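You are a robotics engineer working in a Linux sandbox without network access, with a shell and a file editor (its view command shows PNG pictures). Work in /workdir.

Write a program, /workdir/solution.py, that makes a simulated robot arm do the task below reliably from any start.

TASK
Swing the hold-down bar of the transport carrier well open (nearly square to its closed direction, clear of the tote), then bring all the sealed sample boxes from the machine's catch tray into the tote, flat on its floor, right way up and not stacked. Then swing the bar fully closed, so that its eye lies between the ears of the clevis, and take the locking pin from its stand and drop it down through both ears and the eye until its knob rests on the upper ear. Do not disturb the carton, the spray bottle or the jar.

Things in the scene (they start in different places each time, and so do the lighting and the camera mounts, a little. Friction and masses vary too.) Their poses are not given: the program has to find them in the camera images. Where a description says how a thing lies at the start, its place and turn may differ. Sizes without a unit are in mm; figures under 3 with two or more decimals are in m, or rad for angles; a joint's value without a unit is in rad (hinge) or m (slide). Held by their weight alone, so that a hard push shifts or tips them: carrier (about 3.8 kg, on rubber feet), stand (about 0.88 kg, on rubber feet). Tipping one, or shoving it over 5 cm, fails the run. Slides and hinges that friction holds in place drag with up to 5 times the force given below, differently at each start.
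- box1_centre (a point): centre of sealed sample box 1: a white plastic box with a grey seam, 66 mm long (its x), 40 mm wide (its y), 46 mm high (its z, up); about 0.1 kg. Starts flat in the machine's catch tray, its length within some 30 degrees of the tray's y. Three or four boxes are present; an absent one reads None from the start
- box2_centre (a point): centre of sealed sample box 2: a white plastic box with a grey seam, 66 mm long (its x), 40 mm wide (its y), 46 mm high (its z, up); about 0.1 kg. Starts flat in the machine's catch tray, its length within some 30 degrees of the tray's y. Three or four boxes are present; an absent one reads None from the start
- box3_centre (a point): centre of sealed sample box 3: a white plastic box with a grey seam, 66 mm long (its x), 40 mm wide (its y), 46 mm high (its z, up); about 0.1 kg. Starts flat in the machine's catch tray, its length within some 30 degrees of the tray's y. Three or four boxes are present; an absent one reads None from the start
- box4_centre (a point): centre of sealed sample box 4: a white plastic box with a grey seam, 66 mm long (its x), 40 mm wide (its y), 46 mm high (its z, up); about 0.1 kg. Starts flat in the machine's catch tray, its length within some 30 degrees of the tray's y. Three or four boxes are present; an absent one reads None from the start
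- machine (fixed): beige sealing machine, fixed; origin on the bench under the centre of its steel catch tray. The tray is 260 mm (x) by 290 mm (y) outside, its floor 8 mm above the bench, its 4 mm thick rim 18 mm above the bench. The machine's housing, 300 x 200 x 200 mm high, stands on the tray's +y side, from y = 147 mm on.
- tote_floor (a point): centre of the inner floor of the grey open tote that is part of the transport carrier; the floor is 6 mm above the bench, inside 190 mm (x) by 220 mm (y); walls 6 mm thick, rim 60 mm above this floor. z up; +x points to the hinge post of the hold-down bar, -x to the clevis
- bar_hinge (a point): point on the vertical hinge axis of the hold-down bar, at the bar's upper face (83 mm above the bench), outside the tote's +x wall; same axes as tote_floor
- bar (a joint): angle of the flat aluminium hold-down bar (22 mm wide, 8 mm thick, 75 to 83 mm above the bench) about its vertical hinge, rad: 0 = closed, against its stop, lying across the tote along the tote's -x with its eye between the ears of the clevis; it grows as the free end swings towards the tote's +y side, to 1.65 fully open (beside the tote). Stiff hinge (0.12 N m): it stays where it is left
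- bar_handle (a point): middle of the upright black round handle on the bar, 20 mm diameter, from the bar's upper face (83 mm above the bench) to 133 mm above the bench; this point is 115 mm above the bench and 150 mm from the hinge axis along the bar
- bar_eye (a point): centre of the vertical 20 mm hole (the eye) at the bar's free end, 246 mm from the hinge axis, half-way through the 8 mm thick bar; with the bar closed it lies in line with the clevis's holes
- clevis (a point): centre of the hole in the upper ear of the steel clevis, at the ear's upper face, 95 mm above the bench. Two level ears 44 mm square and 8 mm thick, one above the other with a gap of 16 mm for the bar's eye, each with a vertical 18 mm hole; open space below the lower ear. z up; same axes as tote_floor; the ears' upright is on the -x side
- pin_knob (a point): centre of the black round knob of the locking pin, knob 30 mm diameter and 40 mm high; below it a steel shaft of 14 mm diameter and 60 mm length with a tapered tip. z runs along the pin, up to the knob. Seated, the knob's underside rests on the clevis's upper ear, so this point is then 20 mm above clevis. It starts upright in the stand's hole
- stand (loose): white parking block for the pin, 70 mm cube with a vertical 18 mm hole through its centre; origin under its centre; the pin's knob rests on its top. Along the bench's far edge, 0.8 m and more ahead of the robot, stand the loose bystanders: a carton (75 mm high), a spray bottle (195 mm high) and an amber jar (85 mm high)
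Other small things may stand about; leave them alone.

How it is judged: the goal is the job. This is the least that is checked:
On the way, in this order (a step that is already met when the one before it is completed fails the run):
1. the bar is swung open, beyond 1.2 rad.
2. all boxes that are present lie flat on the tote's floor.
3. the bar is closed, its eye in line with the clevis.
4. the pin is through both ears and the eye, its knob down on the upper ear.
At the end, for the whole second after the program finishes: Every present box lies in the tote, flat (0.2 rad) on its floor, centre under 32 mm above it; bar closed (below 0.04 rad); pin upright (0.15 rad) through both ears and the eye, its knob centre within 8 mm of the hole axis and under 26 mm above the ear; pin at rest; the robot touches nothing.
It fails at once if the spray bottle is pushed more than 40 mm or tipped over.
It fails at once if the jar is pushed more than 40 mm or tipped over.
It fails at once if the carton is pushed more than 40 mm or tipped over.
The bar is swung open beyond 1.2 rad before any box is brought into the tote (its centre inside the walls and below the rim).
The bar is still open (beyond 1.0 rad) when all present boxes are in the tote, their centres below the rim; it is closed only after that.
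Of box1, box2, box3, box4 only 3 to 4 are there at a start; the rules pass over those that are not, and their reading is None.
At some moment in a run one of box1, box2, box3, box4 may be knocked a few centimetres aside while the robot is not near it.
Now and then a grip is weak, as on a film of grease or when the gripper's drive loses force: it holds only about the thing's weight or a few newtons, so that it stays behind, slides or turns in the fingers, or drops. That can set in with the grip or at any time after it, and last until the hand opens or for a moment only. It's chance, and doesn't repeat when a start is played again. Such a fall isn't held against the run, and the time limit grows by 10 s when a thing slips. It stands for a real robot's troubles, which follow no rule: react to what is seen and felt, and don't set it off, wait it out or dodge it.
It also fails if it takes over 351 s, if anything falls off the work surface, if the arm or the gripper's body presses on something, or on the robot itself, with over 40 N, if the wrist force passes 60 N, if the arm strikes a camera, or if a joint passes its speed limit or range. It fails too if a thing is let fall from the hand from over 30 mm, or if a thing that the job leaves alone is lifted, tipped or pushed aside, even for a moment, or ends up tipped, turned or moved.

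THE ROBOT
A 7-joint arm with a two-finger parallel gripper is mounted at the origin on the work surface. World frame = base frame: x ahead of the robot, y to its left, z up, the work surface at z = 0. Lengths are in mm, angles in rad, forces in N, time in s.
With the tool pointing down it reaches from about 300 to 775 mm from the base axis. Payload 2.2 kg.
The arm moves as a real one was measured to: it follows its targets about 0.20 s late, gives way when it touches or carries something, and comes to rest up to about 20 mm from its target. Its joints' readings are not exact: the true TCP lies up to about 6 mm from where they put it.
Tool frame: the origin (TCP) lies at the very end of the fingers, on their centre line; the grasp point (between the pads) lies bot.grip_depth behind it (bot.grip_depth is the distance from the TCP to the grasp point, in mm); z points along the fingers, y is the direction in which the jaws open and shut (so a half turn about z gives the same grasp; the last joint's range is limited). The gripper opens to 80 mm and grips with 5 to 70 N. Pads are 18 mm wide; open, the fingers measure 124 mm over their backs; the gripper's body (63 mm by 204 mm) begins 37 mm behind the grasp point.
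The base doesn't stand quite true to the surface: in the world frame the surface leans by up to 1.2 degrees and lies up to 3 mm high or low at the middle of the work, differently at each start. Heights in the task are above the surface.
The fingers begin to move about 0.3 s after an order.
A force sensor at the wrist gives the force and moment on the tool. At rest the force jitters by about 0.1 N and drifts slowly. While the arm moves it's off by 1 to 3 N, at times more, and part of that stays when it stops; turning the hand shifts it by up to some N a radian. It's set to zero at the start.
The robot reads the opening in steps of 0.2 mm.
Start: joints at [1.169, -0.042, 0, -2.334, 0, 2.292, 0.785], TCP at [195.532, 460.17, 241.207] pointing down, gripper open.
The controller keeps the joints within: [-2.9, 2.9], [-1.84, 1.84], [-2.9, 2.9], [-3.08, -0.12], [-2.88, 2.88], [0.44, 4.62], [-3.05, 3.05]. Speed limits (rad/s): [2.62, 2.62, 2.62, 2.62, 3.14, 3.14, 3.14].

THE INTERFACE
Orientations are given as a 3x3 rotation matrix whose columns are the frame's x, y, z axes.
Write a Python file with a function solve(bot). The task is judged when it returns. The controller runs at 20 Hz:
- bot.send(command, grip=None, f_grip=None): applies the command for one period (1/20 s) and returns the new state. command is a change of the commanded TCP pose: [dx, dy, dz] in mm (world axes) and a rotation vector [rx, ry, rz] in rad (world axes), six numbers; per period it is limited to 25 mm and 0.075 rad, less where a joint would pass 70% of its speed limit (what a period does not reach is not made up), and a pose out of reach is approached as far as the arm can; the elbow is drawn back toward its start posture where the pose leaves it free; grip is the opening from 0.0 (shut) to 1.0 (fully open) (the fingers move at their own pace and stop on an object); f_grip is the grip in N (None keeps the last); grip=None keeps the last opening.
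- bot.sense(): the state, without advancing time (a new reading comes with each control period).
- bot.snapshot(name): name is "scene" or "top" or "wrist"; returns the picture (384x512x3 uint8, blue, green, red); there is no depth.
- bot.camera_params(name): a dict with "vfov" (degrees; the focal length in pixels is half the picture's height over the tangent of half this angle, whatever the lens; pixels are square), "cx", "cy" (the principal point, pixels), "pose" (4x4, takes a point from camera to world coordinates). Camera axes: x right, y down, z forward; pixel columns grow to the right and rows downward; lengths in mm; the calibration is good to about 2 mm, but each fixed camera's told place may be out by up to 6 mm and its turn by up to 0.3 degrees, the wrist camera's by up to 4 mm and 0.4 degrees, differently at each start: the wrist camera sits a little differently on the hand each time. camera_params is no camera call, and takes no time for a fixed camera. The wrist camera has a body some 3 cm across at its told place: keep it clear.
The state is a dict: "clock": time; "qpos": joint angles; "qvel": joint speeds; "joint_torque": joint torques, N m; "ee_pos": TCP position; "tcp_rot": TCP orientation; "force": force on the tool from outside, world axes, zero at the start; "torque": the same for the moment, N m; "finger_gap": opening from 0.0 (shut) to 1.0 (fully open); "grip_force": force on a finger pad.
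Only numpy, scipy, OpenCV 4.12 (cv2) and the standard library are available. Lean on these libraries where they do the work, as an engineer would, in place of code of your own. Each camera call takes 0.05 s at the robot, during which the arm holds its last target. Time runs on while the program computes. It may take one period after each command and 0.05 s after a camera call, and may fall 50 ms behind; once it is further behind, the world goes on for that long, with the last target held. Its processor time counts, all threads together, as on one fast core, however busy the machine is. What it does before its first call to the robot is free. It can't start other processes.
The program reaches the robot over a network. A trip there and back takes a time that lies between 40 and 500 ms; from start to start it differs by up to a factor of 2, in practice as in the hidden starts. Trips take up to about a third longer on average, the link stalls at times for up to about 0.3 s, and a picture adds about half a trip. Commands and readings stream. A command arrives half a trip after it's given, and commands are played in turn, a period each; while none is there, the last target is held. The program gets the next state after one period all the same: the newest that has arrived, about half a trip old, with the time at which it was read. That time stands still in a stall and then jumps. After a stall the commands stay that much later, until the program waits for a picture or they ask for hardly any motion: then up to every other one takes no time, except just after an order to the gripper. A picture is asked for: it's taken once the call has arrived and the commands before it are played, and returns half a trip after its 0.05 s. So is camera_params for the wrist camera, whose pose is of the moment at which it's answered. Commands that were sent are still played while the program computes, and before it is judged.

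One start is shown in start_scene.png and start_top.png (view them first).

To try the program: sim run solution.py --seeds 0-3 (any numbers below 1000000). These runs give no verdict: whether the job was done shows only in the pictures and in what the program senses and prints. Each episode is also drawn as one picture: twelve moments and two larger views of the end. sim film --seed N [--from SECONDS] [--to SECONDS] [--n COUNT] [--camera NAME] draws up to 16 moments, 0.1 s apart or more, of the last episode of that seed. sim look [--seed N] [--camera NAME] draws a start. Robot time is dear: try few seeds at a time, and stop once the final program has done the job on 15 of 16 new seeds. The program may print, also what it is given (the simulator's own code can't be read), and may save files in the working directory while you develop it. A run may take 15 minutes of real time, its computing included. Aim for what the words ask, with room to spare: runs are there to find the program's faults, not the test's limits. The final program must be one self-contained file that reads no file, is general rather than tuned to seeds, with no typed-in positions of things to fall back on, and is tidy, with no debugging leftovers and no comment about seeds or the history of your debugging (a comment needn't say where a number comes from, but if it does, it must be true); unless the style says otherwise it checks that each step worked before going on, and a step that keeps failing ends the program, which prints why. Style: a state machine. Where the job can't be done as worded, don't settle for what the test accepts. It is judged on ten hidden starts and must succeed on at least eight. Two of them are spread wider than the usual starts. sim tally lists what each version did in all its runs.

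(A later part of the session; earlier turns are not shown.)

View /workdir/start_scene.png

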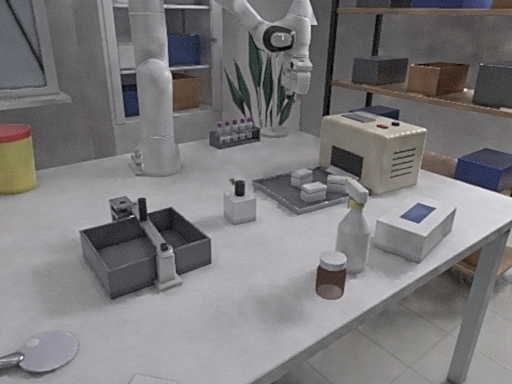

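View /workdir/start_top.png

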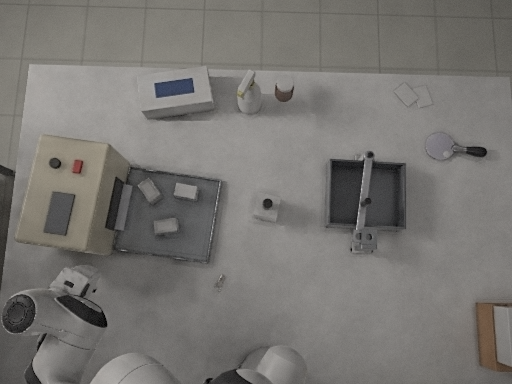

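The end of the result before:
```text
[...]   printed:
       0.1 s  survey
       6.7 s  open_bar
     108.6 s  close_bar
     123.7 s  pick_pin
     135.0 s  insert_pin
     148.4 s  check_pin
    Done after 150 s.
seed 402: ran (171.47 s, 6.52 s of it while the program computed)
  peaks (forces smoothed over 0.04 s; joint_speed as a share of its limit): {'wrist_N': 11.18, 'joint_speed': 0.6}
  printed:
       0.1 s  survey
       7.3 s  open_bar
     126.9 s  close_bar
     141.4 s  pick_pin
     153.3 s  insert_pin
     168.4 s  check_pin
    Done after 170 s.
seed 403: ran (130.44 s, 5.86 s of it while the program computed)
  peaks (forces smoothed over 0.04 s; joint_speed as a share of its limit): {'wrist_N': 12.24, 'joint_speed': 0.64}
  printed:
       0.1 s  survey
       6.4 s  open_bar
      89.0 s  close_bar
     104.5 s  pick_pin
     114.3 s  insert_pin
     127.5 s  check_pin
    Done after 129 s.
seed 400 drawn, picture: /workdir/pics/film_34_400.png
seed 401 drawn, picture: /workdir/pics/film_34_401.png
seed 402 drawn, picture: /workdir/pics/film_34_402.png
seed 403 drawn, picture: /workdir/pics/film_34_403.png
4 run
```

```bash
cd /workdir && cat > mont.py <<'E'
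import sys,glob,os,subprocess,cv2,numpy as np
rows=[]
for s in sys.argv[1:]:
    f=max(glob.glob('pics/film_*_%s.png'%s),key=os.path.getmtime);im=cv2.imread(f)
    p=subprocess.run(['sim','look','--seed',s,'--camera','top'],capture_output=True,text=True).stdout.split()[-1]
    a=cv2.resize(cv2.imread(p),(600,450),interpolation=cv2.INTER_AREA);b=im[675:1125,600:];w=im[675:1125,:600]
    sc=cv2.resize(im[450:675,900:],(600,450),interpolation=cv2.INTER_CUBIC)
    d=np.dstack([cv2.cvtColor(a,6),cv2.cvtColor(a,6),cv2.cvtColor(b,6)]);cv2.putText(d,s,(5,45),0,1,(0,255,255),2)
    rows.append(np.hstack([d,b,w,sc]))
cv2.imwrite('m.png',np.vstack(rows))
E
python mont.py 400 401 402 403
```

View /workdir/m.png

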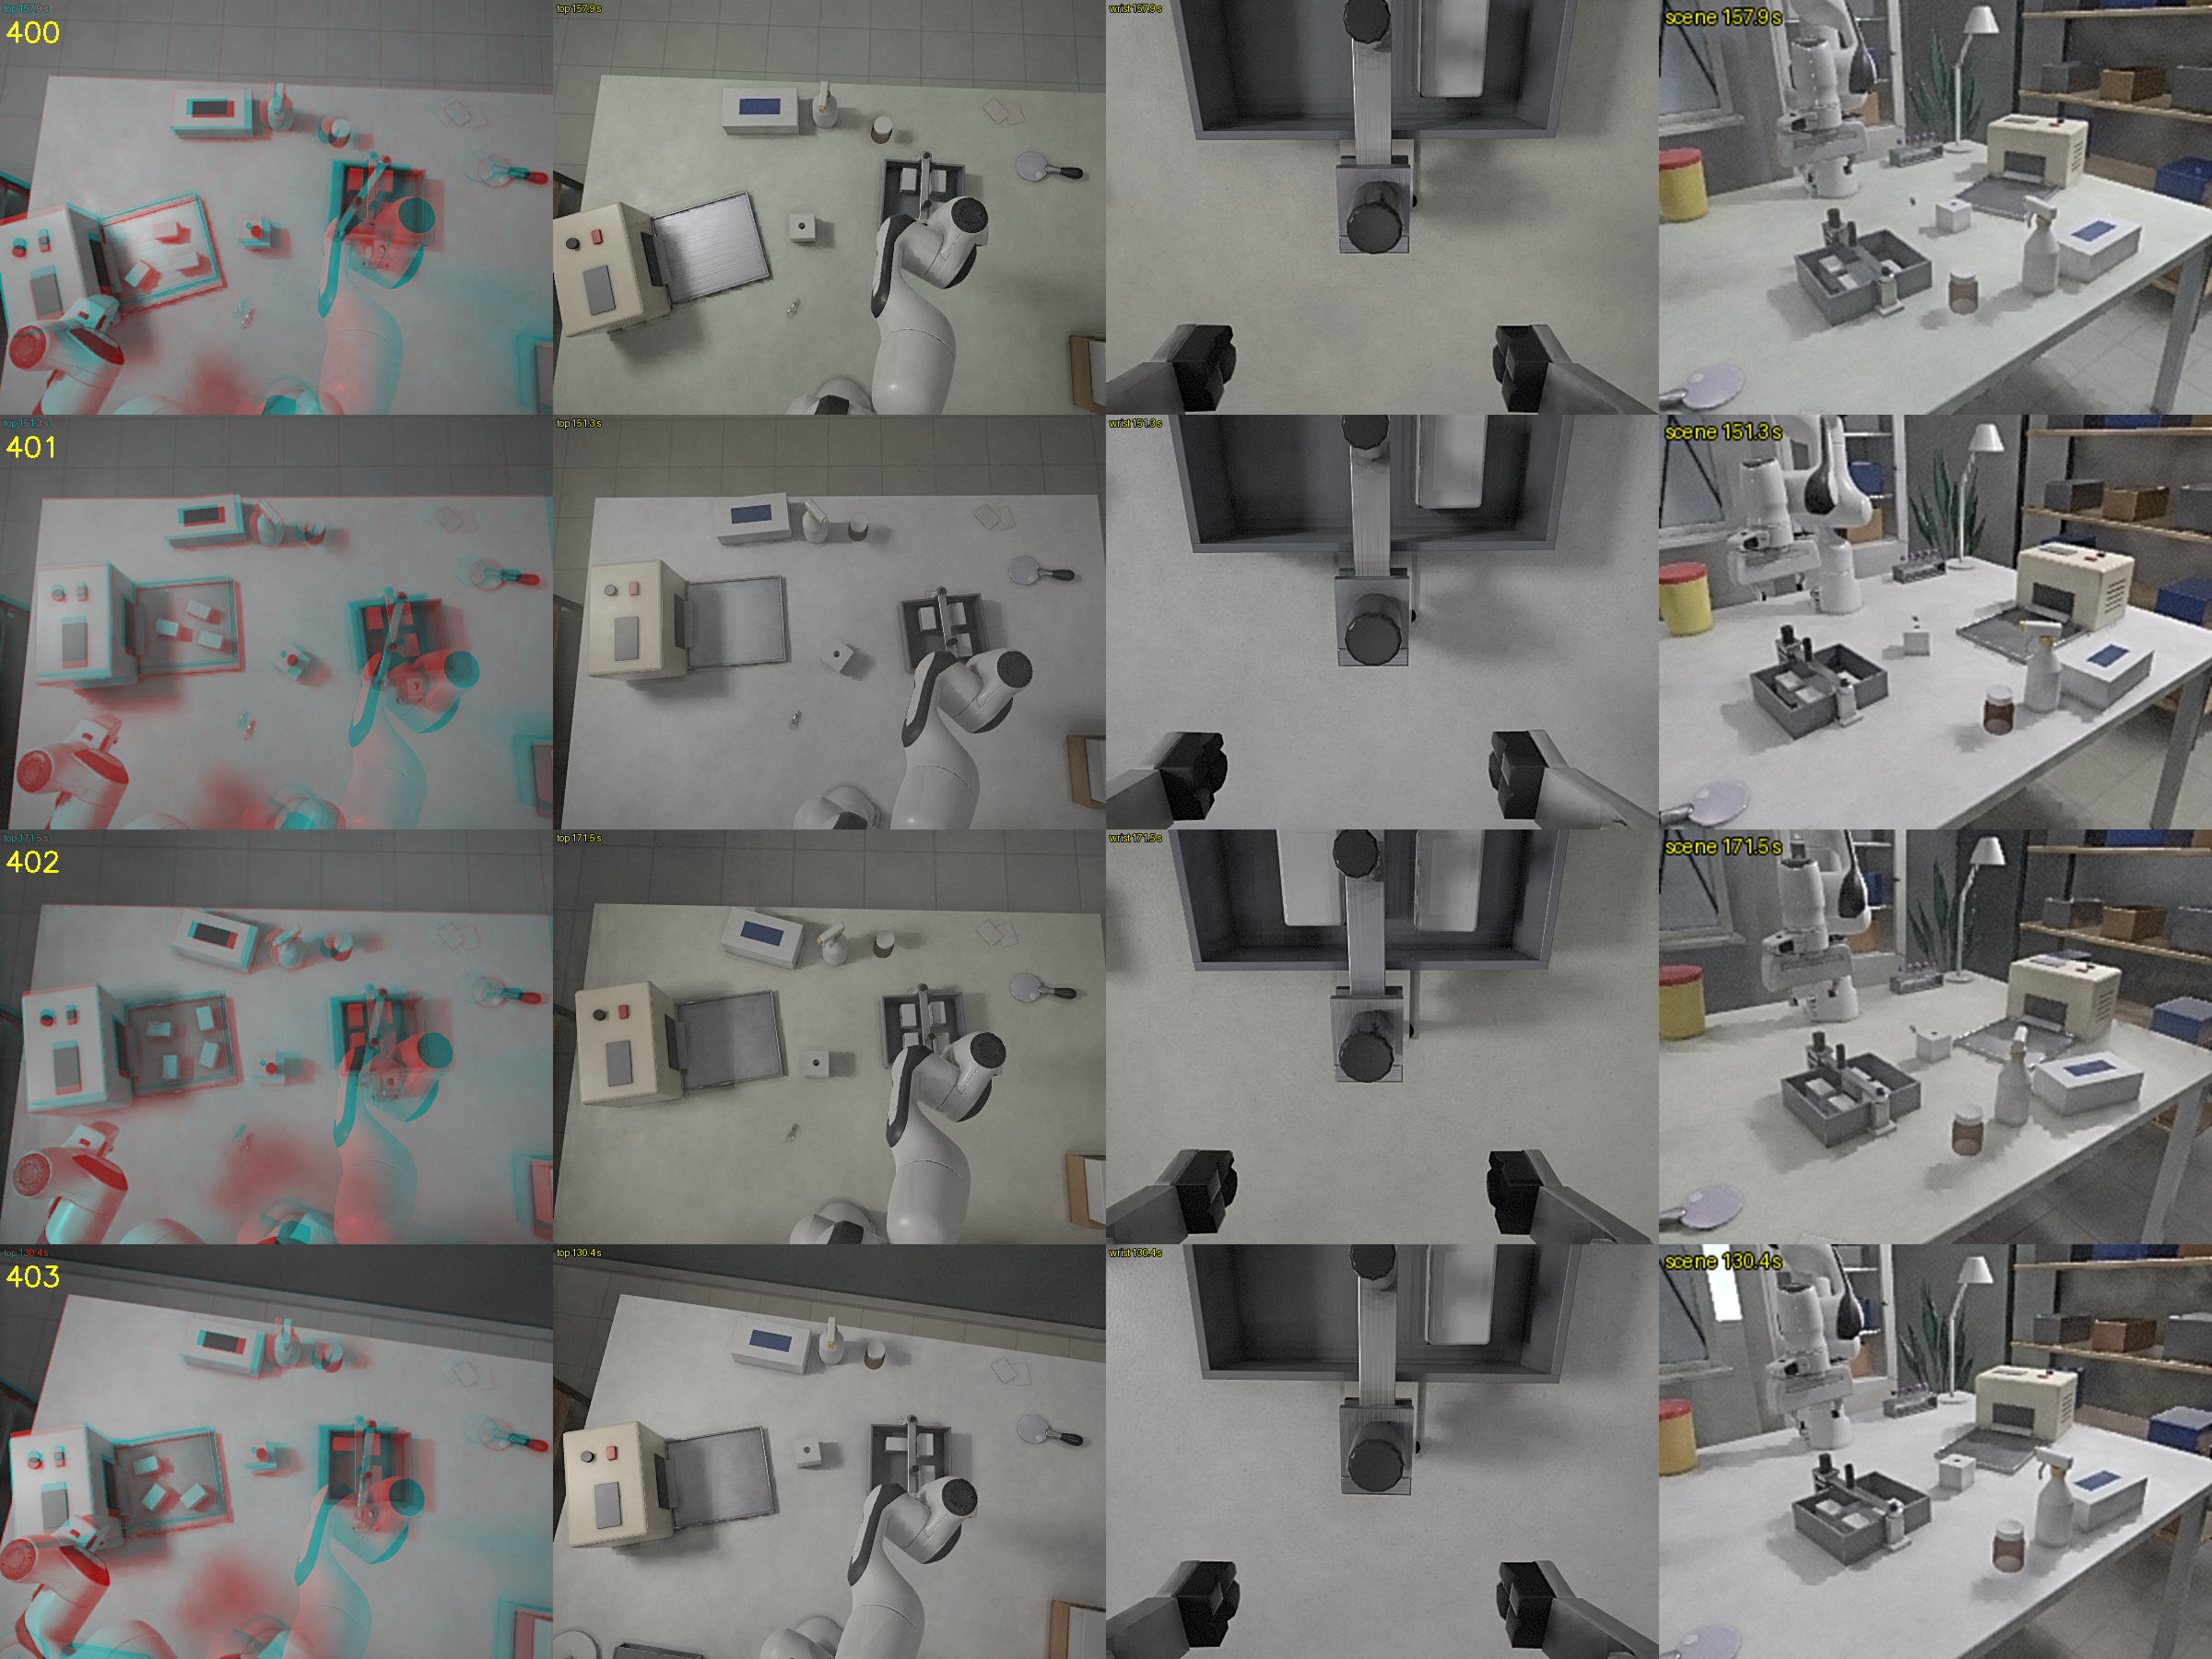

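```bash
cd /workdir && cat > mont.py <<'E'
import sys,glob,os,cv2,numpy as np
rows=[]
for s in sys.argv[1:]:
    im=cv2.imread(max(glob.glob('pics/film_*_%s.png'%s),key=os.path.getmtime))
    a,b=(cv2.resize(x,(600,450),interpolation=cv2.INTER_CUBIC) for x in (im[:225,:300],im[450:675,900:]))
    d=np.dstack([cv2.cvtColor(a,6),cv2.cvtColor(a,6),cv2.cvtColor(b,6)]);cv2.putText(d,s,(5,65),0,1,(0,255,255),2)
    rows.append(np.hstack([d,b,im[675:1125,600:],im[675:1125,:600]]))
cv2.imwrite('m.png',np.vstack(rows))
E
python mont.py 400 401 402 403; cp m.png m2.png; md5sum solution.py; sim run solution.py --seeds 404-407 > out2.txt; grep -v ' s  \(cho\|pick_b\|carry\|check_t\)' out2.txt | cut -c1-200; python mont.py 404 405 406 407
```

View /workdir/m2.png

View /workdir/m.png

```text
06197b47f27e8cff29fb80522aa07833  solution.py
seed 404: ran (156.49 s, 6.33 s of it while the program computed)
  peaks (forces smoothed over 0.04 s; joint_speed as a share of its limit): {'wrist_N': 14.23, 'joint_speed': 0.57}
  printed:
       0.1 s  survey
       6.7 s  open_bar
     112.4 s  close_bar
     128.4 s  pick_pin
     139.8 s  insert_pin
     153.6 s  check_pin
    Done after 155 s.
seed 405: ran (163.8 s, 6.5 s of it while the program computed)
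  peaks (forces smoothed over 0.04 s; joint_speed as a share of its limit): {'wrist_N': 11.54, 'joint_speed': 0.61}
  printed:
       0.1 s  survey
       7.2 s  open_bar
     122.5 s  close_bar
     136.7 s  pick_pin
     147.0 s  insert_pin
     160.8 s  check_pin
    Done after 162 s.
seed 406: ran (195.37 s, 12.33 s of it while the program computed)
  peaks (forces smoothed over 0.04 s; joint_speed as a share of its limit): {'wrist_N': 10.83, 'joint_speed': 0.65}
  printed:
       0.1 s  survey
       7.6 s  open_bar
     153.5 s  close_bar
     167.6 s  pick_pin
     178.4 s  insert_pin
     192.3 s  check_pin
    Done after 194 s.
seed 407: ran (198.45 s, 6.67 s of it while the program computed)
  peaks (forces smoothed over 0.04 s; joint_speed as a share of its limit): {'wrist_N': 11.53, 'joint_speed': 0.63}
  printed:
       0.1 s  survey
       7.4 s  open_bar
     151.2 s  close_bar
     165.7 s  pick_pin
              the grip is weak: gripping again
     180.6 s  insert_pin
     195.3 s  check_pin
    Done after 197 s.
seed 404 drawn, picture: /workdir/pics/film_38_404.png
seed 405 drawn, picture: /workdir/pics/film_38_405.png
seed 406 drawn, picture: /workdir/pics/film_38_406.png
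seed 407 drawn, picture: /workdir/pics/film_38_407.png
4 run
```

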